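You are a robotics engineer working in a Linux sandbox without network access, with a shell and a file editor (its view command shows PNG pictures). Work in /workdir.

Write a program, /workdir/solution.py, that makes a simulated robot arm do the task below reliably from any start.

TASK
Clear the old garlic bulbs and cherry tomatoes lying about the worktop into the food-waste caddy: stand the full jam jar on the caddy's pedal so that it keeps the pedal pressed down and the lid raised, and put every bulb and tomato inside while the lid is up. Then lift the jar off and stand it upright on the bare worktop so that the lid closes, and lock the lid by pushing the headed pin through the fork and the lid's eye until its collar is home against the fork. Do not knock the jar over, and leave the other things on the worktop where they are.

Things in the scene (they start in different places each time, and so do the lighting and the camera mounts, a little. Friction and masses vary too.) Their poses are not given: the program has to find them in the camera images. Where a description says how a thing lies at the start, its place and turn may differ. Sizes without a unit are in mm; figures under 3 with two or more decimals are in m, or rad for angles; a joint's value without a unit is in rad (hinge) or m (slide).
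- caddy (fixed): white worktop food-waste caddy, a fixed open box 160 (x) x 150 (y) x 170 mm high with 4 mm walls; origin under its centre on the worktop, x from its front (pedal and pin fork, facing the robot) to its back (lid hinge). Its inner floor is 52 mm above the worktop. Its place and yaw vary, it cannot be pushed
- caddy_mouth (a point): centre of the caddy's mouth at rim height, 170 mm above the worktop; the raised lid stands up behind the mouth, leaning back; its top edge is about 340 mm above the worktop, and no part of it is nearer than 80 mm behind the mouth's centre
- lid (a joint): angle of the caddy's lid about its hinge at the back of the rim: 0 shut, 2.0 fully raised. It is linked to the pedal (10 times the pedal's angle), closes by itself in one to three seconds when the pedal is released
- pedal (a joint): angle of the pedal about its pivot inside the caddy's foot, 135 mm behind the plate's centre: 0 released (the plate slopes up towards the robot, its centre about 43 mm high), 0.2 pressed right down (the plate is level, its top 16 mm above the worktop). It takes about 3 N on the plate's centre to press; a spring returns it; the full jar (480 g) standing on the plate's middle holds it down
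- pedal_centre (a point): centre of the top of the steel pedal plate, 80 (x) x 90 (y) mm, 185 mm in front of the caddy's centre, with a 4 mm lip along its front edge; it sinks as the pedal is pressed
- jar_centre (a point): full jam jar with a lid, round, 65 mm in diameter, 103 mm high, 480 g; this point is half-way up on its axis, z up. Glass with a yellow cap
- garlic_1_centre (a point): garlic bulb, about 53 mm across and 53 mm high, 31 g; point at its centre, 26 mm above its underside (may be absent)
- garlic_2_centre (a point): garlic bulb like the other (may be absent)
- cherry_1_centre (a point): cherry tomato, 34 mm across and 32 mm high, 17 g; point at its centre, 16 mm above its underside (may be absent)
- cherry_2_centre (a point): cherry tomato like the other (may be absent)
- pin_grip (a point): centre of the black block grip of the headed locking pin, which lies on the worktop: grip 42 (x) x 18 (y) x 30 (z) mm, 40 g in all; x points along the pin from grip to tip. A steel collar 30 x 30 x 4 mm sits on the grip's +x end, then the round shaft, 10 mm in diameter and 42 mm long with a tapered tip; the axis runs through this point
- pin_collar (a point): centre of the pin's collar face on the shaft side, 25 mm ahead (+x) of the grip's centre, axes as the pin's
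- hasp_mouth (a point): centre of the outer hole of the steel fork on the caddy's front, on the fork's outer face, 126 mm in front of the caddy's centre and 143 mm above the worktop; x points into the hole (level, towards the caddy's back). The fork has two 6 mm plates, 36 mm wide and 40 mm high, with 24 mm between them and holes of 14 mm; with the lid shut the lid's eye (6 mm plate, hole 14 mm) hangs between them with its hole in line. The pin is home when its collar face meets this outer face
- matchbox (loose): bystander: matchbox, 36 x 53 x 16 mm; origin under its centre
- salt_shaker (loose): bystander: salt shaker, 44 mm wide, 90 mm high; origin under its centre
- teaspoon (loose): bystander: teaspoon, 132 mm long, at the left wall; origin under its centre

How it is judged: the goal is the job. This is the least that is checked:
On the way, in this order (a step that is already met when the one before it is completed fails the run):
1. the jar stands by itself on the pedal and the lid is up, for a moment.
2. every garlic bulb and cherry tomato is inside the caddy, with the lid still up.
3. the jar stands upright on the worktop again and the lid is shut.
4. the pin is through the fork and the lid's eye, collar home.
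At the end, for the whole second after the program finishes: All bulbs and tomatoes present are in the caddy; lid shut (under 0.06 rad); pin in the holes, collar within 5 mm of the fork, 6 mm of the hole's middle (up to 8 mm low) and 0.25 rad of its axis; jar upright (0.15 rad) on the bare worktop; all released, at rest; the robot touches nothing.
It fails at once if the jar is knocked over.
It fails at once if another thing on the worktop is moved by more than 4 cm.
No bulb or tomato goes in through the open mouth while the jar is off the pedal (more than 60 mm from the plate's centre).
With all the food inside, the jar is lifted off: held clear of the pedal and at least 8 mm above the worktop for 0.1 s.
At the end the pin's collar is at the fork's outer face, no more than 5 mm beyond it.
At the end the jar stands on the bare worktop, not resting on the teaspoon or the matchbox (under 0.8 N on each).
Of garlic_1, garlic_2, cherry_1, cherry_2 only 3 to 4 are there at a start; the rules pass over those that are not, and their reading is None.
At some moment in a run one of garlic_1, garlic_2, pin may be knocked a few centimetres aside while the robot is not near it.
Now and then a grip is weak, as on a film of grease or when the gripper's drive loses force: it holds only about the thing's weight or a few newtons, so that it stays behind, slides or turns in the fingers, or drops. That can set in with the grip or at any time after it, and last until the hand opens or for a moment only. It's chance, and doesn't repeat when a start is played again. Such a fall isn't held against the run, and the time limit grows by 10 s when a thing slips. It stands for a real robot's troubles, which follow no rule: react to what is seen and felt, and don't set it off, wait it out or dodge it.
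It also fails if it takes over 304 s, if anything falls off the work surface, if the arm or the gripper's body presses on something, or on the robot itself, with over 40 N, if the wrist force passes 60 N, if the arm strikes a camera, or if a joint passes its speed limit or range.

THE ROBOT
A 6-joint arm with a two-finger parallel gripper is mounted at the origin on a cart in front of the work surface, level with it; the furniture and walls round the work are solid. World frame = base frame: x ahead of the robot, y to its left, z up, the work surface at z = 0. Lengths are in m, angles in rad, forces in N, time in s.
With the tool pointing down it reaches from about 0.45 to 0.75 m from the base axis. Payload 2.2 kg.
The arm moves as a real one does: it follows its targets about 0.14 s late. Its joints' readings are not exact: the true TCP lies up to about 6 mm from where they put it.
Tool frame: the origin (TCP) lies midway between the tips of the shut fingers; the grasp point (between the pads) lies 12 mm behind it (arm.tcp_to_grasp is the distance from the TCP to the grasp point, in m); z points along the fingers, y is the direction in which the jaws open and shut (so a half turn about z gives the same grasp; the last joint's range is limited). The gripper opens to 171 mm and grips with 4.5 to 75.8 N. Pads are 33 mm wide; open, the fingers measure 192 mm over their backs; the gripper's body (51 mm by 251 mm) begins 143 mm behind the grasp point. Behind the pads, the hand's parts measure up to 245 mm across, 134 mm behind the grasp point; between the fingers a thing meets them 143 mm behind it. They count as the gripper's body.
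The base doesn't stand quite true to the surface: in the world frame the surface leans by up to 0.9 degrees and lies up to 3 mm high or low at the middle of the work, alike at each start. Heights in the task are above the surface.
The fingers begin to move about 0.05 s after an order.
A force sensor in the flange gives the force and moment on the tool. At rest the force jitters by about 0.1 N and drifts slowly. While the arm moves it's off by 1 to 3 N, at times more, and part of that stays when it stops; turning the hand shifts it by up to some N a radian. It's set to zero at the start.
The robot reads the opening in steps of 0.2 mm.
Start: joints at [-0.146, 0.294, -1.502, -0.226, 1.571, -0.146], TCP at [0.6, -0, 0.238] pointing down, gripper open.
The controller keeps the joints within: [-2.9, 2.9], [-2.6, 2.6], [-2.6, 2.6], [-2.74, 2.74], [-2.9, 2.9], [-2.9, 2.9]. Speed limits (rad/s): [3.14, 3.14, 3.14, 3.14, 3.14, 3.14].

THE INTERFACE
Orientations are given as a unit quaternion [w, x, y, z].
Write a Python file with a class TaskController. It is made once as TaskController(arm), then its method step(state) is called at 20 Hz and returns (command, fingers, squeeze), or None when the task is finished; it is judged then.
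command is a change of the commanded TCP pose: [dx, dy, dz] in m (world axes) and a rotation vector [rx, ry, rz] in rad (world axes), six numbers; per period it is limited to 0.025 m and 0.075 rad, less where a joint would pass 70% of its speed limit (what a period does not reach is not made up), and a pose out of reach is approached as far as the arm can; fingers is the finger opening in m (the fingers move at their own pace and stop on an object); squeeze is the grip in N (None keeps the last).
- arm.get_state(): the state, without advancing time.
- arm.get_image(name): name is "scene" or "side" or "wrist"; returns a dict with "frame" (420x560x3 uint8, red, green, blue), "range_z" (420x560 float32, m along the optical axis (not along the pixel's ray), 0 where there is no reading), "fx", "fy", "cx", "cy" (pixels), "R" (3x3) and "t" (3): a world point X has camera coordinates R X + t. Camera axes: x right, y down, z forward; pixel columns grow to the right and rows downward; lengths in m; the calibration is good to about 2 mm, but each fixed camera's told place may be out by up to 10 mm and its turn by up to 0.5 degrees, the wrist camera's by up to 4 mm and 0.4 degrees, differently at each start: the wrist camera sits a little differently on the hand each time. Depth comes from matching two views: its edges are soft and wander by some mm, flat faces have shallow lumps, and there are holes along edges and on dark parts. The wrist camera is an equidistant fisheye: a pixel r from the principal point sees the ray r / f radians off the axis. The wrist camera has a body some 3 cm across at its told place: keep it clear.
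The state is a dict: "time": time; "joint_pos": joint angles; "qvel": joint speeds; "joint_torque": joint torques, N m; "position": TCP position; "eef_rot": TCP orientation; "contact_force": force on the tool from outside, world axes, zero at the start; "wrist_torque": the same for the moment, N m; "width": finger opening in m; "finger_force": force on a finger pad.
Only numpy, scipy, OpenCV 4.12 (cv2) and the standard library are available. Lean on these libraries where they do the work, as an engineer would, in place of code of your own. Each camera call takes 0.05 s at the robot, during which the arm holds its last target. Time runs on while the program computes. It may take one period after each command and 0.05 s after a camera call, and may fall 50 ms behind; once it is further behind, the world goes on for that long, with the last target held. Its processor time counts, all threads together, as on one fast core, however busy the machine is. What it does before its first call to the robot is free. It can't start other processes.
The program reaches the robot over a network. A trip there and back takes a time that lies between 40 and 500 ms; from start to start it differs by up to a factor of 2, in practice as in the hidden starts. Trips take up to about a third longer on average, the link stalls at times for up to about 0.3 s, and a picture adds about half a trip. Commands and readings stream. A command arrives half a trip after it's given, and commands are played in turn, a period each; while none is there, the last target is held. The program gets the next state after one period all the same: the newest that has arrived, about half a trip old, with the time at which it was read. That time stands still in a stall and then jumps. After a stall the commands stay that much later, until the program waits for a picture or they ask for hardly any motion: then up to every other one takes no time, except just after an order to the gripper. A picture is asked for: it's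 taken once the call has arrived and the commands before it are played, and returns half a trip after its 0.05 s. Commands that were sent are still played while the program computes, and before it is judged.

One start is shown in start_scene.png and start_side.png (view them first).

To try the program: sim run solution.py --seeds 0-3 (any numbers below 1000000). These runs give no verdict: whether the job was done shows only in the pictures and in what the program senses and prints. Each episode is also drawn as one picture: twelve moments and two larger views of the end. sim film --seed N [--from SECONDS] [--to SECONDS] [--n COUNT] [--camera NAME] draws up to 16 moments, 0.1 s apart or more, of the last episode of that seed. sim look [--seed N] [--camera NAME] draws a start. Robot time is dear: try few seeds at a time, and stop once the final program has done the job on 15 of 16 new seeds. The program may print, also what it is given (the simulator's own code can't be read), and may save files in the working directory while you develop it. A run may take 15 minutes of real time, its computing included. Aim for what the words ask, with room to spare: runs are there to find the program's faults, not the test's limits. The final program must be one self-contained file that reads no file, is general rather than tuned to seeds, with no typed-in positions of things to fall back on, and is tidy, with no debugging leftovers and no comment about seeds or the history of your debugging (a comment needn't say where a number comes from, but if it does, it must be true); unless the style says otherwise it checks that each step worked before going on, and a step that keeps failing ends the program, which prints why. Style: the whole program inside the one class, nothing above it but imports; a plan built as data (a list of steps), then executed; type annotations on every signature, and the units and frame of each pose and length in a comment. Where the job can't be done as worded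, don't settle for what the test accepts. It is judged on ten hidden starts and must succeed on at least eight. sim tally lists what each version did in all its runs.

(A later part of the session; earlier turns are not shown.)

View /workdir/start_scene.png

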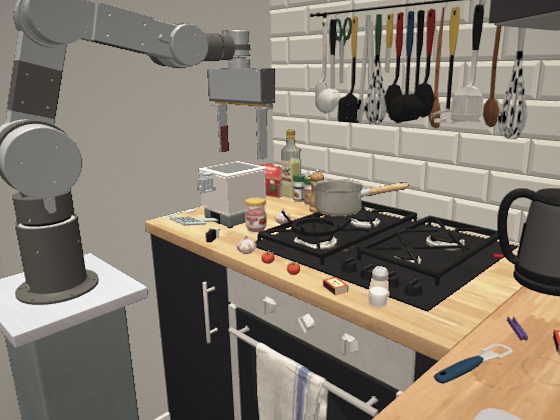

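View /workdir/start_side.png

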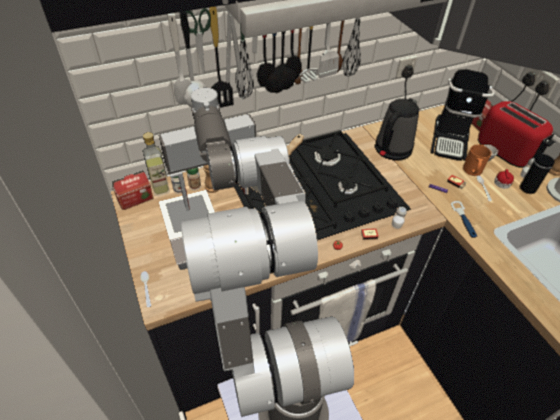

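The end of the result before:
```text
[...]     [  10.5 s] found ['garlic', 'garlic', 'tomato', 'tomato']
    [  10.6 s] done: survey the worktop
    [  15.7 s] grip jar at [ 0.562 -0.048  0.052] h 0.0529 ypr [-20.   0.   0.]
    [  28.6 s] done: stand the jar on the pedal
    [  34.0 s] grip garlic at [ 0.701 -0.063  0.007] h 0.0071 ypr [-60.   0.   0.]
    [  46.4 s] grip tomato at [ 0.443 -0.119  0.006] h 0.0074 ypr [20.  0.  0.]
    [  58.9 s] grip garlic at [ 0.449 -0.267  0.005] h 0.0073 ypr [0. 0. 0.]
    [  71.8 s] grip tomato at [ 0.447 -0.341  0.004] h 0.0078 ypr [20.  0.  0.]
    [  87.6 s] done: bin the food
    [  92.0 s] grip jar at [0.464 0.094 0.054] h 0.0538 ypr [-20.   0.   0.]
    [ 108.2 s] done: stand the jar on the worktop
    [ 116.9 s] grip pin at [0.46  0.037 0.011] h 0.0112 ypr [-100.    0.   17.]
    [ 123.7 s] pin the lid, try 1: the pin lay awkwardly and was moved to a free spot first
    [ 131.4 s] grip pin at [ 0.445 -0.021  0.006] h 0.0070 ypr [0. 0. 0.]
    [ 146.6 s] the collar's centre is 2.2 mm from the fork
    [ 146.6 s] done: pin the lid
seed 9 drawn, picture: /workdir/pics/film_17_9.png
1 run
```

```bash
cd /workdir; sed -n 1,560p solution.py
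```

```bash
cd /workdir; sed -n 560,1000p solution.py; awk 'length>100{print FILENAME": "FNR": "length}' solution.py
```

```text
from collections import deque
from itertools import product
from types import SimpleNamespace
from typing import Any, Callable, Generator, Optional

import cv2
import numpy as np
from scipy.optimize import least_squares
from scipy.spatial.transform import Rotation


class TaskController:
    """Props the caddy open with the jar, bins the food, takes the jar off and pins the lid.

    Units are m, rad, N and s throughout. Frames:
      world  the robot's base; positions and rotations are in it unless said otherwise
      tool   origin at the TCP, z along the fingers, y along the jaws, camera on the +x side
      caddy  origin on the worktop under its centre, x from pedal to hinge, z up
      pin    origin at the grip's centre, x towards the tip, y across the 18 mm side
    A "height" is measured from the fitted worktop plane; a "z" is a world coordinate.

    Actions are generators that yield one command per period and raise RuntimeError on
    failure. The arm is very stiff, so every contact is made through a light grip that
    slips before the force grows large.
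    """

    PERIOD = 0.05  # s
    UP = np.array([0.0, 0.0, 1.0])  # world
    DOWN = Rotation.from_euler("x", np.pi)  # world: fingers down, tool x ahead

    # Arm (m): shoulder height, sideways offset, wrist link, wrist centre to TCP.
    SHOULDER, ARM_OFFSET, WRIST_LINK, TOOL_LENGTH = 0.319, 0.0875, 0.222, 0.318
    ELBOW_SPAN = (0.18, 0.59)  # m, shoulder to fourth joint, within the elbow's range
    REACH = 0.83  # m from the base axis: nothing further out can be picked up
    TCP_CEILING = 0.30  # m, world z: keeps the wrist under the cooker hood
    PAD_TOP = -0.0845  # m, tool z of the pads' upper edge
    VIEW_HEIGHT, VIEW_OPENING = 0.24, 0.09  # m, TCP height and jaw opening for overviews

    # Height map (m, world): cell size and the corners of the mapped area.
    CELL, MAP_LOW, MAP_HIGH = 0.002, np.array([0.28, -0.62]), np.array([0.92, 0.42])
    CLEARANCES = (0.004, 0.006, 0.008, 0.012, 0.016)  # m, sideways gaps a pose is graded by

    # Things (m).
    JAR_RADIUS, JAR_HEIGHT, JAR_OPENING = 0.0325, 0.103, 0.075
    FOOD_RADIUS = {"garlic": 0.025, "tomato": 0.0165}
    FEWEST_FOOD = 3
    RIM, LID_TOP, PEDAL_DOWN, PEDAL_LIP = 0.170, 0.180, 0.016, 0.056  # heights
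    JAR_STAND_X = -0.182  # caddy x: the plate's middle, just clear of its lip
    HOLE = np.array([-0.126, 0.0, 0.143])  # caddy: mouth of the fork's outer hole
    PIN_COLLAR, PIN_TIP = 0.025, 0.067  # pin x of the collar's face and of the tip
    # Boxes as (centre, half sizes): the pin's grip and collar in the pin frame; the fork's
    # plates, the lid's eye and its strap about the hole's mouth, in caddy axes.
    PIN_BOXES = (((0, 0, 0), (0.021, 0.009, 0.015)), ((0.023, 0, 0), (0.002, 0.015, 0.015)))
    FORK_BOXES = (((0.003, 0, 0), (0.003, 0.018, 0.020)),
                  ((0.033, 0, 0), (0.003, 0.018, 0.020)),
                  ((0.018, 0, 0.009), (0.003, 0.015, 0.024)),
                  ((0.030, 0, 0.033), (0.015, 0.015, 0.002)))

    # Per load: squeeze to carry and to make contact (N), speed (m/s), ground clearance (m).
    HANDLING = {"jar": (28.0, 12.0, 0.08, 0.009), "pin": (20.0, 9.0, 0.16, 0.015),
                "garlic": (12.0, 6.0, 0.22, 0.015), "tomato": (8.0, 5.0, 0.22, 0.015)}
    FREE_SPEED = 0.25  # m/s, empty hand

    def __init__(self, arm: Any) -> None:
        self.arm = arm
        self.state: dict = {}
        self.forces: deque = deque(maxlen=4)  # N, world: the latest force readings
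        self.pos, self.rot = np.zeros(3), self.DOWN  # commanded TCP pose, world
        self.opening, self.squeeze = 0.171, 10.0  # commanded, m and N
        self.load: Optional[SimpleNamespace] = None  # what is held, see _grip
        self.camera: Optional[SimpleNamespace] = None  # wrist camera, see _calibrate
        self.plane = np.zeros(3)  # worktop: z = plane . (x, y, 1), world
        self.wall = np.array([0.0, np.inf])  # left wall: y = wall . (x, 1), world
        self.caddy: Optional[SimpleNamespace] = None  # pos (world, z = 0), rot, yaw
        self.lid = "shut"  # or "up", held by the jar, or "loose": raised but free to fall
        self.contents: Optional[np.ndarray] = None  # caddy: points seen through the open mouth
        self.jar = np.full(3, np.nan)  # world: centre of the jar's base when last seen
        self.pin = np.full(3, np.nan)  # world: the pin's grip when last seen
        self.food: list = []  # kind, radius and centre (world) of food still to be binned
        self.vacant: list = []  # world: where food was looked for from close by, in vain
        self.food_total, self.binned = self.FEWEST_FOOD, 0
        shape = tuple(np.round((self.MAP_HIGH - self.MAP_LOW) / self.CELL).astype(int))
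        self.grid = self.MAP_LOW + self.CELL * (np.stack(np.indices(shape), -1) + 0.5)
        self.heights = np.zeros(shape, np.float32)  # m, what stands on each cell
        self.bare = np.zeros(shape, bool)  # cells seen to be bare worktop
        self.script = self._execute(self._plan())

    def step(self, state: dict) -> Optional[tuple]:
        if not self.state:
            self.pos, self.rot = np.array(state["position"]), self._reported_rot(state)
        self.state = state
        self.forces.append(np.array(state["contact_force"]))
        return next(self.script, None)

    # ---------------------------------------------------------------- plan

    def _plan(self) -> list:
        """The job as (name, action, check, tries); a check raises if the step did not work."""
        return [
            ("survey the worktop", self._survey, self._check_survey, 2),
            ("stand the jar on the pedal", self._jar_to_pedal, self._check_lid_up, 6),
            ("bin the food", self._bin_food, self._check_worktop_clear, 9),
            ("stand the jar on the worktop", self._jar_to_worktop, self._check_lid_shut, 6),
            ("pin the lid", self._lock_lid, self._check_locked, 7),
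        ]

    def _execute(self, plan: list) -> Generator:
        for name, action, check, tries in plan:
            for attempt in range(1, tries + 1):
                try:
                    yield from action()
                    yield from check()
                    self._say(f"done: {name}")
                    break
                except (RuntimeError, ValueError) as problem:
                    reason = str(problem)
                    self._say(f"{name}, try {attempt}: {reason}")
                    yield from self._recover()
            else:
                self._say(f"STOPPED: could not {name}: {reason}")
                return
        yield from self._wait(0.5)

    def _say(self, text: str) -> None:
        print(f"[{self.state['time']:6.1f} s] {text}")

    def _recover(self) -> Generator:
        """After a failure: put down whatever is held and leave the hand open and clear."""
        try:
            if self.load is not None:
                yield from self._put_aside()
        except (RuntimeError, ValueError) as problem:
            self._say(f"while putting the load down: {problem}")
        try:
            if self.load is not None or self.opening == 0.0:
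                yield from self._release()
        except RuntimeError as problem:
            self._say(f"while drawing back: {problem}")

    # ---------------------------------------------------------------- survey

    def _survey(self) -> Generator:
        yield from self._settle()
        view = yield from self._look()
        self._locate_wall(view)
        self._locate_caddy(view)
        # A first small move and a full wait bring the commanded pose into line with the arm.
        yield from self._move(self.pos + 0.015 * self.UP, self.DOWN, 0.1)
        yield from self._wait(0.8)
        self.pos, self.rot = np.array(self.state["position"]), self._reported_rot(self.state)
        view = yield from self._view(self.caddy.pos[:2] - [0.03, 0.0], 0.27)
        self._locate_wall(view)
        self._locate_caddy(view)
        for target in self._sweep(wide=False):
            yield from self._view(target)

    def _check_survey(self) -> Generator:
        if np.isnan(self.jar[0]):
            raise RuntimeError("the jar is not to be seen")
        self.food_total = max(self.food_total, len(self.food))
        self._say(f"found {[item.kind for item in self.food]}")
        yield from self._wait(self.PERIOD)

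    def _sweep(self, wide: bool) -> list:
        """Points (world x, y) to look at so as to cover the worktop within reach."""
        polar = [(0.68, -0.1), (0.56, -0.5), (0.50, -0.12), (0.50, 0.25)]  # radius, bearing
        if wide:
            polar += [(0.62, 0.45), (0.78, 0.25), (0.78, -0.15), (0.76, -0.5), (0.66, -0.75)]
        return [r * np.array([np.cos(a), np.sin(a)]) for r, a in polar]

    # ---------------------------------------------------------------- jar

    def _jar_to_pedal(self) -> Generator:
        yield from self._see_jar(self.jar)
        if self._on_pedal(self.jar, 0.018):
            return
        self._erase(self.jar, self.JAR_RADIUS + 0.005)
        for stand, rot, grip in self._pedal_poses():
            try:
                pick = self._jar_pick_rot(rot, grip)
                break
            except RuntimeError:
                continue
        else:
            raise RuntimeError("no one grip suits both the jar's place and the pedal")
        yield from self._take_jar(pick, grip)
        yield from self._carry_jar(stand + (self.PEDAL_LIP + 0.009) * self.UP, rot)
        yield from self._set_down(self.PEDAL_DOWN)
        self.lid, self.jar = "up", stand + self.PEDAL_DOWN * self.UP
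        yield from self._release()

    def _check_lid_up(self) -> Generator:
        view = yield from self._view(self._from_caddy([-0.09, 0.0, 0.0])[:2])
        if self._find_jar(view) is None or not self._on_pedal(self.jar, 0.02):
            raise RuntimeError("the jar does not stand on the middle of the pedal")
        self._inspect_mouth(view)

    def _jar_to_worktop(self) -> Generator:
        yield from self._see_jar(self.jar)
        if not self._on_pedal(self.jar, 0.07) and self._height(self.jar) < 0.006:
            if self.lid != "shut":
                yield from self._free_pedal()
            return
        self._erase(self.jar, self.JAR_RADIUS + 0.005)
        for _, rot, grip in self._pedal_poses(self.jar):
            offset = -self._jar_tcp(np.zeros(3), rot, grip)
            try:
                spot, put = self._free_spot(self.jar, rot, rot.inv().apply(offset),
                                            self.JAR_RADIUS, self.JAR_OPENING)
                break
            except RuntimeError:
                continue
        else:
            raise RuntimeError("no grip or no free spot for the jar")
        yield from self._take_jar(rot, grip)
        yield from self._carry_jar(spot + 0.009 * self.UP, put)
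        yield from self._set_down(0.0)
        self.jar = spot
        yield from self._release()

    def _free_pedal(self) -> Generator:
        """Moves the pin away if it has been knocked against the pedal and jams it."""
        pos, rot = yield from self._seek_pin()
        if self.lid != "shut" and self._on_pedal(pos + rot.apply([0.023, 0, 0]), 0.11):
            yield from self._take_pin(pos, rot)
            yield from self._put_on_free_spot()
        yield from self._wait(1.5)

    def _check_lid_shut(self) -> Generator:
        view = yield from self._view((self.jar[:2] + self.caddy.pos[:2]) / 2 - [0.02, 0.0])
        if self._find_jar(view) is None:
            yield from self._see_jar(self.jar)
        if abs(self._height(self.jar)) > 0.005 or self._on_pedal(self.jar, 0.07):
            raise RuntimeError("the jar does not stand on the bare worktop")
        if not self._lid_seen_shut(view):
            raise RuntimeError("the lid is not shut")

    def _see_jar(self, near: np.ndarray) -> Generator:
        """Finds the standing jar, looking first at `near` (world)."""
        for target in [near[:2]] + self._sweep(wide=False):
            view = yield from self._view(target)
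            if self._find_jar(view) is not None:
                return
        raise RuntimeError("no upright jar is to be seen")

    def _jar_tcp(self, base: np.ndarray, rot: Rotation, grip: Any) -> np.ndarray:
        """TCP (world) with the grasp point on the jar's axis, `grip` m above its base."""
        return base + np.multiply.outer(grip, self.UP) + rot.apply([0, 0, self.arm.tcp_to_grasp])

    def _pedal_poses(self, base: Optional[np.ndarray] = None) -> list:
        """Ways to hold the jar on the pedal clear of wall, fork and swinging lid, best first.

        Each is (spot on the worktop under the jar, hand rotation, grip height on the jar).
        `base` (world) is where the jar already stands, if it does.
        """
        shifts = (0.0, -0.005, -0.01) if base is None else (0.0,)  # caddy y, off the wall
        shift, grip, yaw, lean = np.array(list(product(
            shifts, (0.05, 0.065, 0.08, 0.09), np.radians(np.arange(-70, 71, 5)),
            np.radians((0, 10, 15, 20, 25, 30))))).T
        if base is None:
            stands = self._from_caddy(np.c_[0 * shift + self.JAR_STAND_X, shift, 0 * shift])
            bases = stands + self.PEDAL_DOWN * self.UP
        else:
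            stands = bases = np.tile(base, (len(shift), 1))
        rots = self._hand_rot(yaw, lean)
        room = self._room(self._jar_tcp(bases, rots, grip), rots, self.JAR_OPENING, swing=True)
        score = room - 0.002 * abs(yaw) - 0.008 * lean + 0.3 * shift - 0.08 * grip
        return [(stands[i], rots[i], grip[i]) for i in np.argsort(-score)[:60] if room[i] > 0]

    def _jar_pick_rot(self, rot: Rotation, grip: float) -> Rotation:
        """`rot` turned about the vertical so that the hand fits round the jar where it is."""
        turn = np.radians(np.arange(-120, 121, 10))
        rots = Rotation.from_euler("z", turn[:, None]) * rot
        room = self._room(self._jar_tcp(self.jar, rots, grip), rots, self.JAR_OPENING,
                          swing=self.lid == "up")
        return rots[self._best(room, 0.003 * abs(turn), "jar")]

    def _take_jar(self, rot: Rotation, grip: float) -> Generator:
        self.opening = self.JAR_OPENING
        self._stamp(self.jar, self.JAR_RADIUS, self.JAR_HEIGHT)
        above = self._jar_tcp(self.jar, rot, self.JAR_HEIGHT + 0.04)
        yield from self._travel(above, rot, stay_clear=True)
        if self._find_jar((yield from self._look())) is None:
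            raise RuntimeError("the jar is not under the hand")
        yield from self._descend(self._jar_tcp(self.jar, rot, grip))
        self._erase(self.jar, self.JAR_RADIUS + 0.005)
        yield from self._grip("jar", self.jar, self.JAR_RADIUS, (0.055, 0.072))
        yield from self._move(self.pos + 0.009 * self.UP, self.rot, 0.03)
        if self.lid == "up":
            yield from self._lift_off_pedal()

    def _lift_off_pedal(self) -> Generator:
        """Raises the jar clear of the rising pedal and waits while the lid sweeps past."""
        yield from self._check_jar_grip()
        rise = self.PEDAL_LIP + 0.009 - self._height(self._load_base())
        yield from self._move(self.pos + rise * self.UP, self.rot, 0.04, self._grip_failing)
        self.lid, start = "loose", self.state["time"]
        while self.lid != "shut" and self.state["time"] < start + 3.5:
            yield from self._check_jar_grip()

    def _check_jar_grip(self) -> Generator:
        """Measures the jar in the hand; raises if it has slid, tilted or is held weakly."""
        view = yield from self._look()
        expected = self._load_base()
        if not self._measure_held_jar(view):
            raise RuntimeError("the jar's cap is not between the fingers")
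        if self._grip_failing():
            raise RuntimeError("the grip on the jar is weak")
        tilt = self._load_tilt()
        if tilt > 0.08 or np.linalg.norm(self._load_base() - expected) > 0.005:
            raise RuntimeError("the jar slid in the fingers")

    def _measure_held_jar(self, view: SimpleNamespace) -> bool:
        """Updates the load from a picture; returns False if the cap is not seen."""
        cap = self._fit_cap(view)
        if cap is not None:
            self._shape_load(cap[0] - self.JAR_HEIGHT * cap[1], self.JAR_RADIUS, cap[1])
        self.jar = self._load_base()
        return cap is not None

    def _carry_jar(self, base: np.ndarray, rot: Rotation) -> Generator:
        """Carries the jar until its base is at `base` (world), looking whenever it feels light."""
        for _ in range(8):
            yield from self._check_jar_grip()
            goal = base - rot.apply(self.load.base)
            if np.linalg.norm(goal - self.pos) < 0.003:
                return
            loaded = self._force()[2]
            yield from self._travel(
                goal, rot, lambda: self._grip_failing() or self._force()[2] > loaded + 2.8)
        raise RuntimeError("the jar keeps feeling too light")

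    def _on_pedal(self, point: np.ndarray, within: float) -> bool:
        return bool(np.linalg.norm(self._to_caddy(point)[:2] - [self.JAR_STAND_X, 0]) < within)

    def _lid_seen_shut(self, view: SimpleNamespace) -> bool:
        x, y, z = self._to_caddy(view.xyz).T
        front = z[(abs(x + 0.045) < 0.03) & (abs(y) < 0.06)]
        return len(front) > 100 and bool(abs(np.median(front) - self.LID_TOP) < 0.004)

    def _inspect_mouth(self, view: SimpleNamespace) -> None:
        """Notes what lies in the caddy; raises unless the lid is clear of its mouth."""
        local = self._to_caddy(view.xyz)
        inside = local[(abs(local[:, 0]) < 0.065) & (abs(local[:, 1]) < 0.06)]
        if len(inside) < 300 or np.mean(inside[:, 2] > self.RIM) > 0.05:
            self.contents = None
            raise RuntimeError("the lid is not up")
        self.contents = inside[inside[:, 2] < self.RIM]

    # ---------------------------------------------------------------- food

    def _bin_food(self) -> Generator:
        if self.contents is None:
            yield from self._jar_to_pedal()
            yield from self._check_lid_up()
        while self.food:
            # Nearest the caddy's side first, which clears the way for the rest.
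            item = min(self.food, key=lambda f: (f.misses, -f.centre[1]))
            item.misses += 1
            if (yield from self._take_food(item)):
                yield from self._drop_in_caddy()

    def _check_worktop_clear(self) -> Generator:
        for target in self._sweep(wide=self.binned < self.food_total):
            yield from self._view(target)
            if self.food:
                raise RuntimeError(f"a {self.food[0].kind} is still on the worktop")
        if self.binned < self.food_total:
            self._say(f"WARNING: {self.binned} of {self.food_total} were let go in the caddy; "
                      "the rest fell in, fell off the worktop or lie out of sight")

    def _food_grasp(self, item: SimpleNamespace) -> Optional[SimpleNamespace]:
        """The best way to take a piece of food: tcp and rot (world) and opening.

        Plain grips are tried first, then tilted, off-centre ones for a piece in a corner.
        """
        plain = ((0.0, 0.004, 0.009), (0.0, -0.3, 0.3), (0.0,), (0.0,))
        cramped = ((0.0, 0.005, 0.01), (0.0, -0.3, 0.3, -0.55, 0.55), (0.0, -0.3, 0.3),
                   (0.0, -0.007, 0.007, -0.013, 0.013))
        spare = (item.centre, item.radius + 0.007)
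        for choices, slack in ((plain, 0.022), (plain, 0.013), (cramped, 0.013)):
            yaw, raised, lean, roll, aside = np.array(list(product(
                np.radians(np.arange(-100, 101, 10)), *choices))).T
            rots = self._hand_rot(yaw, lean, roll)
            tcp = self._off_surface(
                item.centre + rots.apply(np.c_[aside, 0 * aside, 0 * aside + self.arm.tcp_to_grasp]))
            tcp[:, 2] += raised
            opening = 2 * item.radius + slack
            room = self._room(tcp, rots, opening, spare=spare)
            if room.any():
                penalty = (0.003 * abs(yaw) + 0.025 * (abs(lean) + abs(roll)) + 1.5 * raised
                           + 0.8 * abs(aside))
                i = self._best(room, penalty, item.kind)
                return SimpleNamespace(tcp=tcp[i], rot=rots[i], opening=opening)
        return None

    def _take_food(self, item: SimpleNamespace) -> Generator:
        """Picks a piece up; returns False, and forgets it, if it is not where it was seen."""
        for _ in range(3):
            grasp, planned = self._food_grasp(item), item.centre.copy()
            if grasp is not None:
                yield from self._hover(grasp, item.radius + 0.055)
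                if self._shows((yield from self._look()), item):
                    if np.linalg.norm(item.centre - planned) < 0.005:
                        break
                    continue
            if not self._shows((yield from self._view(planned[:2], 0.18)), item):
                self.food = [f for f in self.food if f is not item]
                self.vacant.append(planned)
                return False
            if grasp is not None and np.linalg.norm(item.centre - planned) < 0.004:
                yield from self._hover(grasp, item.radius + 0.055)
                break
        else:
            raise RuntimeError(f"there is no way to grip the {item.kind}")
        yield from self._descend(self._off_surface(grasp.tcp + item.centre - planned))
        widths = (2 * item.radius - 0.013, 2 * item.radius + 0.012)
        underside = item.centre - min(item.radius, self._height(item.centre)) * self.UP
        yield from self._grip(item.kind, underside, item.radius, widths)
        self._erase(item.centre, item.radius + 0.007)
        yield from self._lift()
        self.food = [f for f in self.food if f is not item]
        return True

    @staticmethod
    def _shows(view: SimpleNamespace, item: SimpleNamespace) -> bool:
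        return any(f is item for f in view.food)

    def _drop_in_caddy(self) -> Generator:
        """Lowers the held piece through the mouth, over the emptier part, and lets go."""
        places = []
        for x in (-0.03, -0.003):  # caddy x; further back the camera would near the lid
            below = self.contents[np.linalg.norm(self.contents[:, :2] - [x, 0], axis=1) < 0.045]
            places.append((np.percentile(below[:, 2], 99) if len(below) else 0.0, x))
        pile, x = min(places)
        rot = self._rot_off_wall(self._from_caddy([x, 0.0, 0.0]))
        hang = max(0.0, -rot.apply(self.load.points)[:, 2].min()) + 0.012
        above = self._from_caddy([x, 0.0, self.LID_TOP + hang + 0.005])
        inside = self._from_caddy([x, 0.0, max(0.12, pile + hang)])
        yield from self._travel(above, rot, self._load_lost, stay_clear=True)
        yield from self._settle(0.004)
        if self._load_lost():
            raise RuntimeError(f"the {self.load.kind} dropped on the way")
        yield from self._descend(inside)
        self.binned += 1
        self.load = None
        yield from self._open(self.state["width"] + 0.014)
        yield from self._move(self._from_caddy([-0.03, 0.0, inside[2]]), rot, 0.1)
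        yield from self._move(self.pos + (0.22 - self.pos[2]) * self.UP, rot, self.FREE_SPEED)
        self._inspect_mouth((yield from self._look()))

    def _rot_off_wall(self, tcp: np.ndarray) -> Rotation:
        """Hand square to the caddy, rolled just enough to keep it off the wall at `tcp`."""
        roll = np.radians(np.arange(0, 36, 3))
        rots = self._hand_rot(self.caddy.yaw + 0 * roll, 0 * roll, roll)
        points = tcp + self._turned(rots, self._hand_points(0.07)[0])
        return rots[self._best(self._wall_gap(points) - 0.018, 10 * roll, "caddy")]

    # ---------------------------------------------------------------- pin

    def _lock_lid(self) -> Generator:
        pos, rot = yield from self._seek_pin()
        if self._in_fork(pos, rot):
            hand = self._rot_off_wall(pos)
            tcp = pos - rot.apply([0.005, 0, 0]) + hand.apply([0, 0, 0.008])
            self.opening = 0.04
            yield from self._travel(tcp + 0.06 * self.UP, hand, stay_clear=True)
            yield from self._descend(tcp)
            yield from self._grip("pin", pos, 0.0, (0.014, 0.044))
            self._shape_pin_load(pos, rot)
            yield from self._push_pin(self._from_caddy(self.HOLE))
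        else:
            if not (yield from self._take_pin(pos, rot)):
                yield from self._put_on_free_spot()
                raise RuntimeError("the pin lay awkwardly and was moved to a free spot first")
            yield from self._insert_pin()
        self.pin = self._load_base()
        yield from self._release()

    def _check_locked(self) -> Generator:
        view = yield from self._view(self._from_caddy(self.HOLE - [0.02, 0, 0])[:2], 0.2)
        pin = self._find_seated_pin(view)
        if pin is None:
            raise RuntimeError("the pin is not in the fork")
        collar = pin[0] + pin[1].apply([self.PIN_COLLAR, 0, 0])
        gap = (self._fit_fork(view) - collar) @ self.caddy.rot.apply([1, 0, 0])
        if gap > 0.0042:
            raise RuntimeError(f"the collar is {1000 * gap:.1f} mm short of the fork")
        self._say(f"the collar's centre is {1000 * gap:.1f} mm from the fork")

    def _seek_pin(self) -> Generator:
        """Returns the pin's pose (world), looking first where it was last seen."""
        last = [] if np.isnan(self.pin[0]) else [self.pin[:2]]
        for target in last + self._sweep(wide=True):
            view = yield from self._view(target, 0.2)
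            pin = self._find_seated_pin(view) or self._find_pin(view)
            if pin is not None:
                return pin
        raise RuntimeError("the pin is not to be seen")

    def _in_fork(self, pos: np.ndarray, rot: Rotation) -> bool:
        tip = self._to_caddy(pos + rot.apply([self.PIN_TIP, 0, 0])) - self.HOLE
        return bool(tip[0] > 0.005 and np.linalg.norm(tip[1:]) < 0.015)

    def _pin_grasp(self, pos: np.ndarray, rot: Rotation) -> SimpleNamespace:
        """The best way to take the lying pin: tcp and rot (world), opening, and whether the
        hold is `fit` for insertion or only good for moving the pin out of a tight place.

        Where the caddy is in the way the hand comes askew or rolled, and the closing jaws
        square the pin up.
        """
        axis = rot.apply([1.0, 0, 0])
        across = 0.018 if abs(rot.as_matrix()[2, 2]) > 0.7 else 0.030
        little, much = (0.0, -0.14, 0.14), (0.0, -0.3, 0.3, -0.55, 0.55)
        wide = little + (-0.26, 0.26, -0.38, 0.38)
        # fit, pin x, opening, then choices of turn from the pin's axis, roll, lean, tool x
        holds = [
            (True, -0.005, across + 0.022, (0, -0.2, 0.2, -0.4, 0.4), wide, (0, -0.15), (0,)),
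            (True, -0.005, across + 0.011, (0,), little, (0, -0.15), (0,)),
            (False, -0.005, across + 0.022, (0, np.pi), wide, much, (0,)),
            (False, -0.012, across + 0.011, (0, np.pi), little, much, (0, -0.008, 0.008)),
            (False, 0.047, 0.022, (0, np.pi), wide, much, (0,)),
            (False, 0.023, 0.099, (-np.pi / 2, np.pi / 2), (0,), much,
             (0, -0.005, 0.005, -0.01, 0.01)),
        ]
        for fit, along, opening, *choices in holds:
            raised, turn, roll, lean, aside = np.array(list(product(
                (0.0, 0.004, 0.008) if along < 0 else (0.0, 0.004), *choices))).T
            rots = self._hand_rot(np.arctan2(axis[1], axis[0]) + turn, lean, roll)
            tcp = self._off_surface(pos + along * axis + rots.apply(
                np.c_[aside, 0 * aside, 0 * aside + 0.008])) + np.outer(raised, self.UP)
            room = self._room(tcp, rots, opening, spare=self._pin_patch(pos, rot))
            if room.any():
                i = self._best(room, 0.015 * abs(turn) + 0.025 * abs(roll) + 0.08 * abs(lean)
                               + 0.5 * raised + 0.8 * abs(aside), "pin")
                return SimpleNamespace(tcp=tcp[i], rot=rots[i], opening=opening, fit=fit)
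        raise RuntimeError("there is no way to grip the pin")

    def _pin_patch(self, pos: np.ndarray, rot: Rotation) -> tuple:
        """Centres (world) and radius of discs that cover the lying pin on the map."""
        along = (-0.012, 0.0, 0.012, 0.025, 0.04, 0.057)
        return pos + np.outer(along, rot.apply([1.0, 0, 0])), 0.02

    def _take_pin(self, pos: np.ndarray, rot: Rotation) -> Generator:
        """Picks up the pin lying at this pose (world); returns whether the hold is fit."""
        for _ in range(3):
            grasp = self._pin_grasp(pos, rot)
            yield from self._hover(grasp, 0.07)
            pin = self._find_pin((yield from self._look()), pos)
            if pin is None:
                pin = self._find_pin((yield from self._view(pos[:2], 0.16)), pos)
                if pin is None:
                    raise RuntimeError("the pin is not where it was seen")
                yield from self._hover(grasp, 0.07)
            moved = pin[0] - pos
            turned = np.linalg.norm(pin[1].apply([1, 0, 0]) - rot.apply([1, 0, 0]))
            pos, rot = pin
            if np.linalg.norm(moved) < 0.004 and turned < 0.1:
                break
        else:
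```

```text
        else:
            raise RuntimeError("the pin does not lie still")
        yield from self._descend(self._off_surface(grasp.tcp + moved))
        yield from self._grip("pin", pos, 0.0, (0.33 * grasp.opening, grasp.opening - 0.002))
        self._shape_pin_load(pos, rot)
        centres, radius = self._pin_patch(pos, rot)
        for centre in centres:
            self._erase(centre, radius)
        yield from self._lift()
        return grasp.fit

    def _measure_held_pin(self, view: SimpleNamespace) -> None:
        """Updates the load from a picture; raises unless the pin sits fit for insertion."""
        near = view.xyz[np.linalg.norm(view.tool, axis=1) < 0.085]
        # The jaws have squared the pin up, so it can only have slid or pitched between them.
        roll = 0.0 if self.state["width"] < 0.024 else np.pi / 2
        pos = self.pos + self.rot.apply(self.load.base * [1, 0, 1])
        pos, rot, support = self._fit_pin(near, pos, [
            self.rot * Rotation.from_euler("YX", [pitch, roll])
            for pitch in np.arange(-1.0, 0.7, 0.2)])
        if support < 0.5:
            self.load.points = np.vstack([self.load.points, [0, 0, 0.06]])
            raise RuntimeError("the pin is not where it should be in the hand")
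        self._shape_pin_load(pos, rot)
        collar = self.load.base + self.load.rot.apply([self.PIN_COLLAR, 0, 0])
        if self.load.rot.apply([1, 0, 0])[0] < np.cos(0.25) or collar[0] < 0.024:
            raise RuntimeError("the pin sits badly in the hand")

    def _pin_pose(self, hole: np.ndarray, standoff: float) -> tuple:
        """TCP pose (world) with the pin in line with `hole`, its tip `standoff` short of it."""
        axis = self.caddy.rot.apply([1.0, 0, 0])
        rot = self._rot_off_wall(hole - 0.09 * axis * (axis[1] < 0))
        rot = Rotation.align_vectors([axis], [(rot * self.load.rot).apply([1, 0, 0])])[0] * rot
        tip = self.load.base + self.load.rot.apply([self.PIN_TIP, 0, 0])
        return hole - standoff * axis - rot.apply(tip), rot

    def _insert_pin(self) -> Generator:
        hole = self._from_caddy(self.HOLE)
        self._measure_held_pin((yield from self._look()))
        yield from self._travel(*self._pin_pose(hole, 0.022), self._load_lost)
        # Sideways and upward offsets (m, caddy axes) for tries after the tip has caught.
        for offset in ((0, 0, 0), (0, 0, 0.002), (0, 0, -0.002), (0, 0.002, 0), (0, -0.002, 0)):
            for _ in range(3):
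                view = yield from self._look()
                if self._load_lost():
                    raise RuntimeError("the pin dropped on the way")
                self._measure_held_pin(view)
                hole = self._fit_fork(view)
                tcp, rot = self._pin_pose(hole + self.caddy.rot.apply(offset), 0.014)
                settled = np.linalg.norm(tcp - self.pos) < 0.0015
                yield from self._move(tcp, rot, 0.05)
                if settled:
                    break
            try:
                yield from self._push_pin(hole)
                return
            except RuntimeError as problem:
                self._say(str(problem))
                yield from self._move(tcp, rot, 0.025)
        raise RuntimeError("the pin does not go through the fork")

    def _push_pin(self, hole: np.ndarray) -> Generator:
        """Pushes along the fork's axis, giving way to side forces, until the collar is home."""
        axis = self.caddy.rot.apply([1.0, 0, 0])
        collar = self.load.base + self.load.rot.apply([self.PIN_COLLAR, 0, 0])
        self.squeeze = self.HANDLING["pin"][1]
        yield from self._settle()
        rest = self._force()
        while True:
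            gap = (hole - self.pos - self.rot.apply(collar)) @ axis
            force = self.forces[-1] - rest
            if self._load_lost():
                raise RuntimeError("the pin slipped out of the fingers")
            if -force @ axis > (3.0 if gap < 0.002 else 6.0) or gap < -0.003:
                break
            side = force - (force @ axis) * axis
            size = np.linalg.norm(side)
            give = side / size * 0.0012 if size > 2.0 else np.zeros(3)  # m/s
            speed = 0.004 if gap < 0.004 or size > 4.0 else 0.009
            yield from self._creep(speed * axis + give)
        yield from self._wait(0.2)
        if gap > 0.003:
            raise RuntimeError(f"the pin caught {1000 * gap:.0f} mm short of home")

    # ---------------------------------------------------------------- gripping

    def _hover(self, grasp: SimpleNamespace, height: float) -> Generator:
        """Brings the hand, turned and opened for `grasp`, to `height` m or more above it."""
        self.opening = grasp.opening
        yield from self._travel(grasp.tcp + height * self.UP, grasp.rot, stay_clear=True)

    def _grip(self, kind: str, base: np.ndarray, radius: float, widths: tuple) -> Generator:
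        """Closes on a thing whose underside's centre is at `base` (world).

        The load keeps, in the tool frame, that point, the thing's axis and its outline.
        """
        self.opening, self.squeeze = 0.0, self.HANDLING[kind][0]
        start = self.state["time"]
        while self.state["time"] < start + 1.5 and self.state["finger_force"] < 0.6 * self.squeeze:
            yield from self._wait(self.PERIOD)
        yield from self._wait(0.2)
        width = self.state["width"]
        if not widths[0] < width < widths[1]:
            raise RuntimeError(f"the jaws closed to {1000 * width:.0f} mm on the {kind}")
        if self.state["finger_force"] < 0.4 * self.squeeze:
            raise RuntimeError(f"the grip on the {kind} is weak")
        self.load = SimpleNamespace(kind=kind, width=width, least=widths[0], radius=radius)
        self._shape_load(base, radius, self.UP)

    def _shape_load(self, base: np.ndarray, radius: float, axis: np.ndarray) -> None:
        """Describes the load as a disc of `radius` at `base`, normal to `axis` (world)."""
        angle = np.linspace(0, 2 * np.pi, 24, endpoint=False)
        ring = np.c_[np.cos(angle), np.sin(angle), 0 * angle] * radius
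        disc = Rotation.align_vectors([axis], [self.UP])[0].apply(
            np.vstack([ring, 0.66 * ring, 0.33 * ring]))
        self.load.base = self.rot.inv().apply(base - self.pos)
        self.load.axis = self.rot.inv().apply(axis)
        self.load.points = self.load.base + self.rot.inv().apply(disc)

    def _shape_pin_load(self, pos: np.ndarray, rot: Rotation) -> None:
        """Describes the load as the pin at this pose (world)."""
        self.pin = pos
        shaft = ((0.046, 0, 0), (0.021, 0.005, 0.005))
        outline = np.vstack([self._box_points(*box) for box in self.PIN_BOXES + (shaft,)])
        self.load.base = self.rot.inv().apply(pos - self.pos)
        self.load.rot = self.rot.inv() * rot
        self.load.points = self.load.base + self.load.rot.apply(outline)

    def _load_base(self) -> np.ndarray:
        return self.pos + self.rot.apply(self.load.base)

    def _load_tilt(self) -> float:
        return float(np.arccos(min(1.0, self.rot.apply(self.load.axis)[2])))

    def _load_lost(self) -> bool:
        return self.state["width"] < self.load.least

    def _grip_failing(self) -> bool:
        return self._load_lost() or self.state["finger_force"] < 0.3 * self.squeeze

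    def _lift(self) -> Generator:
        """Lifts the load off its place and checks that it came along in a sound grip."""
        yield from self._move(self.pos + 0.025 * self.UP, self.rot, 0.08, self._grip_failing)
        yield from self._settle(0.003)
        if self._grip_failing():
            raise RuntimeError(f"the grip on the {self.load.kind} is weak")

    def _set_down(self, support: float) -> Generator:
        """Lowers the load in a light grip until it is felt to rest on height `support`."""
        heavy = self.load.kind == "jar"
        self.squeeze = self.HANDLING[self.load.kind][1]
        yield from self._settle()
        rest = self._force()[2]
        while True:
            gap = self._height(self.pos + self.rot.apply(self.load.points)).min() - support
            # Before its stop the pedal pushes back with its spring and damper.
            limit = (6.5 if gap < 0.004 else 12.0) if heavy else 2.5
            if self.forces[-1][2] - rest > limit or gap < -0.004 or self._load_lost():
                break
            yield from self._creep(-self.UP * (0.005 if gap < 0.005 else 0.018))
        yield from self._wait(0.3)

    def _put_aside(self) -> Generator:
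        """Sets a badly held load down on the nearest place where it will stand."""
        kind = self.load.kind
        if self._load_lost():
            self.load = None
            return
        if kind == "jar":
            yield from self._put_jar_aside()
        elif kind == "pin" and self._in_fork(self._load_base(), self.rot * self.load.rot):
            return
        elif self._height(self.pos) < 0.05:
            yield from self._set_down(0.003)
        else:
            yield from self._put_on_free_spot()

    def _put_on_free_spot(self) -> Generator:
        """Lays the held food or pin on the open worktop, the pin turned to point ahead."""
        rot = self.rot
        if self.load.kind == "pin":
            axis = (rot * self.load.rot).apply([1, 0, 0])
            rot = Rotation.from_euler("z", np.clip(-np.arctan2(axis[1], axis[0]), -1.6, 1.6)) * rot
        middle = (self.load.points.min(0) + self.load.points.max(0)) / 2
        spot, rot = self._free_spot(self.pos, rot, middle, self.FOOD_RADIUS.get(self.load.kind, 0.045),
                                    self.load.width + 0.016)
        tcp = spot - rot.apply(middle)
        tcp[2] = spot[2] + max(0.022, 0.015 - rot.apply(self.load.points)[:, 2].min())
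        yield from self._travel(tcp, rot, self._load_lost)
        if not self._load_lost():
            yield from self._set_down(0.0)
        if self.load.kind == "pin":
            self.pin = self._load_base()
        yield from self._release()

    def _put_jar_aside(self) -> Generator:
        """Stands the jar where it is if it can, else regrips and takes it to a free spot."""
        for _ in range(3):
            self._measure_held_jar((yield from self._look()))
            tilt = self._load_tilt()
            under = self._cell_heights(self.pos + self.rot.apply(self.load.points)).max()
            if tilt < 0.2 and self._on_pedal(self.jar, 0.022):
                yield from self._set_down(self.PEDAL_DOWN)
                self.lid = "up"
                return
            if tilt < 0.2 and under < 0.004:
                yield from self._set_down(0.0)
                return
            if self._height(self.jar) < under + 0.003:
                yield from self._open(self.state["width"] + 0.004)
                yield from self._grip("jar", self.jar, self.JAR_RADIUS, (0.055, 0.075))
                self._measure_held_jar((yield from self._look()))
            axis = self.rot.apply(self.load.axis)
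            upright = Rotation.align_vectors([self.UP], [axis])[0] * self.rot
            spot, rot = self._free_spot(self.jar, upright, self.load.base, self.JAR_RADIUS,
                                        self.JAR_OPENING)
            yield from self._travel(spot + 0.009 * self.UP - rot.apply(self.load.base), rot,
                                    self._load_lost)
        raise RuntimeError("found nowhere to stand the jar")

    def _open(self, width: float) -> Generator:
        self.opening = width
        start = self.state["time"]
        while self.state["time"] < start + 2.0 and self.state["width"] < width - 0.001:
            yield from self._wait(self.PERIOD)
        yield from self._wait(0.1)

    def _release(self) -> Generator:
        """Opens the jaws a little and draws the hand up, clear of what it held."""
        jar = self.state["width"] > 0.055 and np.linalg.norm(self.jar[:2] - self.pos[:2]) < 0.05
        self.load = None
        yield from self._open(self.JAR_OPENING if jar else self.state["width"] + 0.016)
        if not jar:
            yield from self._move(self.pos - self.rot.apply([0, 0, 0.025]), self.rot, 0.1)
        top = self.jar[2] + self.JAR_HEIGHT + 0.025 if jar else self.pos[2] + 0.035
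        top = np.clip(top, self.pos[2], self.TCP_CEILING - 0.01)
        yield from self._move(self.pos + (top - self.pos[2]) * self.UP, self.rot, 0.1)
        if jar:
            self._stamp(self.jar, self.JAR_RADIUS, self.JAR_HEIGHT)

    # ---------------------------------------------------------------- motion

    @staticmethod
    def _reported_rot(state: dict) -> Rotation:
        return Rotation.from_quat(state["eef_rot"], scalar_first=True)

    def _hand_rot(self, yaw: Any, lean: Any, roll: Any = 0.0) -> Rotation:
        """Hand turned by `yaw`; `lean` tips its body back, `roll` to its right."""
        angles = np.stack(np.broadcast_arrays(yaw, roll, np.negative(lean)), -1)
        return Rotation.from_euler("ZXY", angles) * self.DOWN

    def _force(self) -> np.ndarray:
        return np.mean(self.forces, axis=0)

    def _command(self, pos: np.ndarray, rot: Rotation) -> Generator:
        change = np.r_[pos - self.pos, (rot * self.rot.inv()).as_rotvec()]
        self.pos, self.rot = pos, rot
        yield change, float(self.opening), float(self.squeeze)

    def _wait(self, seconds: float) -> Generator:
        for _ in range(round(seconds / self.PERIOD)):
            yield from self._command(self.pos, self.rot)

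    def _creep(self, velocity: np.ndarray) -> Generator:
        """One period at `velocity` (m/s, world), then holds while the link is stalled."""
        before = self.state["time"]
        yield from self._command(self.pos + velocity * self.PERIOD, self.rot)
        while self.state["time"] == before:
            yield from self._wait(self.PERIOD)

    def _settle(self, tolerance: float = 0.001) -> Generator:
        """Waits for arm and fingers to arrive; adopts the arm's pose if it cannot get there."""
        start = self.state["time"]
        while self.state["time"] < start + 1.8:
            near = np.linalg.norm(self.state["position"] - self.pos) < tolerance
            still = np.abs(self.state["qvel"]).max() < 25 * tolerance
            jaws = self.opening == 0.0 or abs(self.state["width"] - self.opening) < 0.001
            if near and still and jaws:
                return
            yield from self._creep(np.zeros(3))
        if np.linalg.norm(self.state["position"] - self.pos) > 0.003:
            self.pos, self.rot = np.array(self.state["position"]), self._reported_rot(self.state)

    def _follow(self, points: np.ndarray, share: np.ndarray, rot: Rotation, speed: float,
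                alarm: Optional[Callable] = None) -> Generator:
        """Runs along `points` (world), having made `share` of the turn to `rot` at each.

        Returns False if `alarm` stopped it; backs off and raises if the hand hits something.
        """
        first, turn = self.rot, (rot * self.rot.inv()).as_rotvec()
        steps = np.hypot(np.linalg.norm(np.diff(points, axis=0), axis=1),
                         (0.05 + 1.1 * speed) * np.diff(share) * np.linalg.norm(turn))
        along = np.r_[0, np.cumsum(steps + 1e-9)]
        accel = max(0.2, 2.8 * speed)  # m/s2
        done, pace, rest, trail = 0.0, 0.0, self._force(), deque([self.pos], maxlen=8)
        while done < along[-1]:
            if alarm is not None and alarm():
                return False
            if np.linalg.norm(self.forces[-1] - rest) > 18.0:
                yield from self._command(trail[max(0, len(trail) - 3)], self.rot)
                for pos in reversed(list(trail)[:-3]):
                    yield from self._command(pos, self.rot)
                raise RuntimeError("the hand ran into something")
            pace = min(speed, pace + accel * self.PERIOD, np.sqrt(1.6 * accel * (along[-1] - done)))
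            done = min(along[-1], done + max(pace, 0.004) * self.PERIOD)
            pos = np.array([np.interp(done, along, column) for column in points.T])
            trail.append(pos)
            yield from self._command(
                pos, Rotation.from_rotvec(np.interp(done, along, share) * turn) * first)
        return True

    def _move(self, pos: np.ndarray, rot: Rotation, speed: float,
              alarm: Optional[Callable] = None) -> Generator:
        """Straight move to a TCP pose (world)."""
        return (yield from self._follow(np.array([self.pos, pos]), np.array([0.0, 1.0]), rot,
                                        speed, alarm))

    def _descend(self, pos: np.ndarray) -> Generator:
        """Lines up over `pos` (world) and goes down to it, slowly at the end."""
        yield from self._move(np.r_[pos[:2], self.pos[2]], self.rot, 0.1)
        if self.pos[2] > pos[2] + 0.012:
            yield from self._move(pos + 0.012 * self.UP, self.rot, 0.11)
        yield from self._move(pos, self.rot, 0.03)
        yield from self._settle(0.002)

    def _travel(self, pos: np.ndarray, rot: Rotation, alarm: Optional[Callable] = None,
                stay_clear: bool = False) -> Generator:
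        """Goes to a TCP pose (world) over the obstacles, or with `stay_clear` to a safe
        height above it. A load is carried low, so that it has not far to fall."""
        points, share = self._route(pos, rot)
        speed = self.FREE_SPEED if self.load is None else self.HANDLING[self.load.kind][2]
        if points[0, 2] > self.pos[2] + 0.001:
            if not (yield from self._move(points[0], self.rot, speed, alarm)):
                return
        points[0] = self.pos
        if (yield from self._follow(points, share, rot, speed, alarm)) and not stay_clear:
            yield from self._move(pos, rot, min(speed, 0.1), alarm)

    def _view(self, target: np.ndarray, height: float = VIEW_HEIGHT) -> Generator:
        """Looks down at `target` (world x, y) from as near as reach and wall allow."""
        xy = np.array([target[0] - 0.06, min(target[1], self.wall @ [target[0], 1] - 0.15)])
        xy *= np.clip(np.linalg.norm(xy), 0.44, 0.68) / np.linalg.norm(xy)
        self.opening = self.VIEW_OPENING
        yield from self._travel(np.r_[xy, height], self.DOWN, stay_clear=True)
        return (yield from self._look())

    # ---------------------------------------------------------------- clearance and routes

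    @staticmethod
    def _box_points(centre: tuple, half: tuple, spacing: float = 0.008) -> np.ndarray:
        """Points on the surface of an axis-aligned box."""
        axes = [np.linspace(-1, 1, max(2, int(np.ceil(2 * h / spacing)) + 1)) for h in half]
        unit = np.stack(np.meshgrid(*axes), -1).reshape(-1, 3)
        return np.array(centre) + unit[np.abs(unit).max(1) == 1] * half

    def _hand_points(self, opening: float) -> tuple:
        """The hand's outline (tool frame) and the gap (m) each point needs beneath it."""
        fingers = []
        for side in (-1, 1):
            finger = self._box_points((0, side * (opening / 2 + 0.0053), -0.073),
                                      (0.016, 0.0053, 0.073), 0.011)
            fingers.append(finger[(finger[:, 2] > -0.001) | (abs(finger[:, 0]) > 0.015)])
        body = self._box_points((0, 0, -0.191), (0.0255, 0.1255, 0.045), 0.015)
        body = body[(body[:, 2] > -0.147) | (body[:, 2] < -0.235) | (abs(body[:, 1]) > 0.125)]
        camera = self._box_points(tuple(self.camera.pos), (0.02, 0.02, 0.02), 0.014)
        rest = np.vstack([body, camera])
        fingers = np.vstack(fingers)
        return np.vstack([fingers, rest]), np.r_[[0.003] * len(fingers), [0.01] * len(rest)]

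    @staticmethod
    def _turned(rots: Rotation, points: np.ndarray) -> np.ndarray:
        """Every point under every rotation, as (rotations, points, 3)."""
        return points @ rots.as_matrix().transpose(0, 2, 1)

    def _wall_gap(self, points: np.ndarray) -> np.ndarray:
        return (self.wall[0] * points[..., 0] + self.wall[1] - points[..., 1]).min(-1)

    def _reachable(self, tcp: np.ndarray, rots: Rotation, margin: float) -> np.ndarray:
        """Whether each TCP pose (world) suits the elbow and the last joint and clears the hood."""
        axes = rots.as_matrix()
        wrist = tcp - self.TOOL_LENGTH * axes[:, :, 2]
        radius = np.maximum(np.hypot(wrist[:, 0], wrist[:, 1]), self.ARM_OFFSET)
        base = np.arctan2(wrist[:, 1], wrist[:, 0]) - np.arcsin(self.ARM_OFFSET / radius)
        link = np.cross(axes[:, :, 2], np.c_[-np.sin(base), np.cos(base), 0 * base])
        joint = wrist - self.WRIST_LINK * link / np.linalg.norm(link, axis=1, keepdims=True)
        span = np.hypot(joint[:, 0] * np.cos(base) + joint[:, 1] * np.sin(base),
                        joint[:, 2] - self.SHOULDER)
        last = base - np.arctan2(axes[:, 1, 0], axes[:, 0, 0])
        return ((span > self.ELBOW_SPAN[0] + margin) & (span < self.ELBOW_SPAN[1] - margin)
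                & (abs(last) < 2.5) & (tcp[:, 2] < self.TCP_CEILING))

    def _obstacles(self, swing: bool = False, spare: Optional[tuple] = None) -> np.ndarray:
        """The height map with the caddy drawn in; `swing` presses the pedal and adds all that
        the lid sweeps.

        `spare` leaves out the thing to be gripped, given as centres (world) and a radius.
        """
        heights = self.heights.copy()
        for centre in np.atleast_2d(spare[0]) if spare else ():
            heights[self._within(centre, spare[1])] = 0
        if self.caddy is None:
            return heights
        x, y = self.caddy.grid[..., 0], abs(self.caddy.grid[..., 1])
        parts = [((abs(x) < 0.083) & (y < 0.078), self.LID_TOP),
                 ((x > -0.127) & (x < 0) & (y < 0.0185), self.LID_TOP)]
        pedal = (x > -0.224) & (x < -0.08) & (y < np.where(x < -0.144, 0.046, 0.016))
        if self.lid == "up" or swing:
            parts.append((pedal, self.PEDAL_DOWN))
        else:
            parts.append((pedal, np.where(x < -0.214, self.PEDAL_LIP, 0.043 - 0.2 * (x + 0.183))))
        if self.lid != "shut" or swing:
            parts += [((x > 0.075) & (x < 0.175) & (y < 0.078),
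                       np.minimum(0.19 + 2.2 * (x - 0.075), 0.345)),
                      ((x > 0.112) & (x < 0.175) & (y < 0.0185), 0.375)]
        if self.lid == "loose" or swing:
            for radius, half_width in ((0.166, 0.078), (0.198, 0.0165)):
                arc = 0.175 + np.sqrt(np.maximum(radius ** 2 - (x - 0.082) ** 2, 0))
                parts.append(((x > 0.082 - radius) & (x < 0.1) & (y < half_width), arc))
        for where, height in parts:
            heights = np.maximum(heights, np.where(where, height, 0).astype(np.float32))
        return heights

    def _disc(self, radius: float) -> np.ndarray:
        size = 2 * round(radius / self.CELL) + 1
        return cv2.getStructuringElement(cv2.MORPH_ELLIPSE, (size, size))

    def _room(self, tcp: np.ndarray, rots: Rotation, opening: float, swing: bool = False,
              spare: Optional[tuple] = None) -> np.ndarray:
        """Sideways gap round the hand at each TCP pose (world), 0 where it does not fit."""
        outline, gaps = self._hand_points(opening)
        points = tcp[:, None] + self._turned(rots, outline)
        heights = self._obstacles(swing, spare)
        cells, above = self._cells(points), self._height(points) - gaps
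        room = np.zeros(len(tcp))
        for gap in self.CLEARANCES:
            room[(above > cv2.dilate(heights, self._disc(gap))[cells]).all(1)] = gap
        room = np.minimum(room, self._wall_gap(points) - 0.006)
        return np.where(self._reachable(tcp, rots, 0.008) & (room >= 0.004), room, 0.0)

    @staticmethod
    def _best(room: np.ndarray, penalty: np.ndarray, what: str) -> int:
solution.py: 386: 101
solution.py: 744: 103
solution.py: 1247: 103
solution.py: 1413: 101
solution.py: 1419: 105
```

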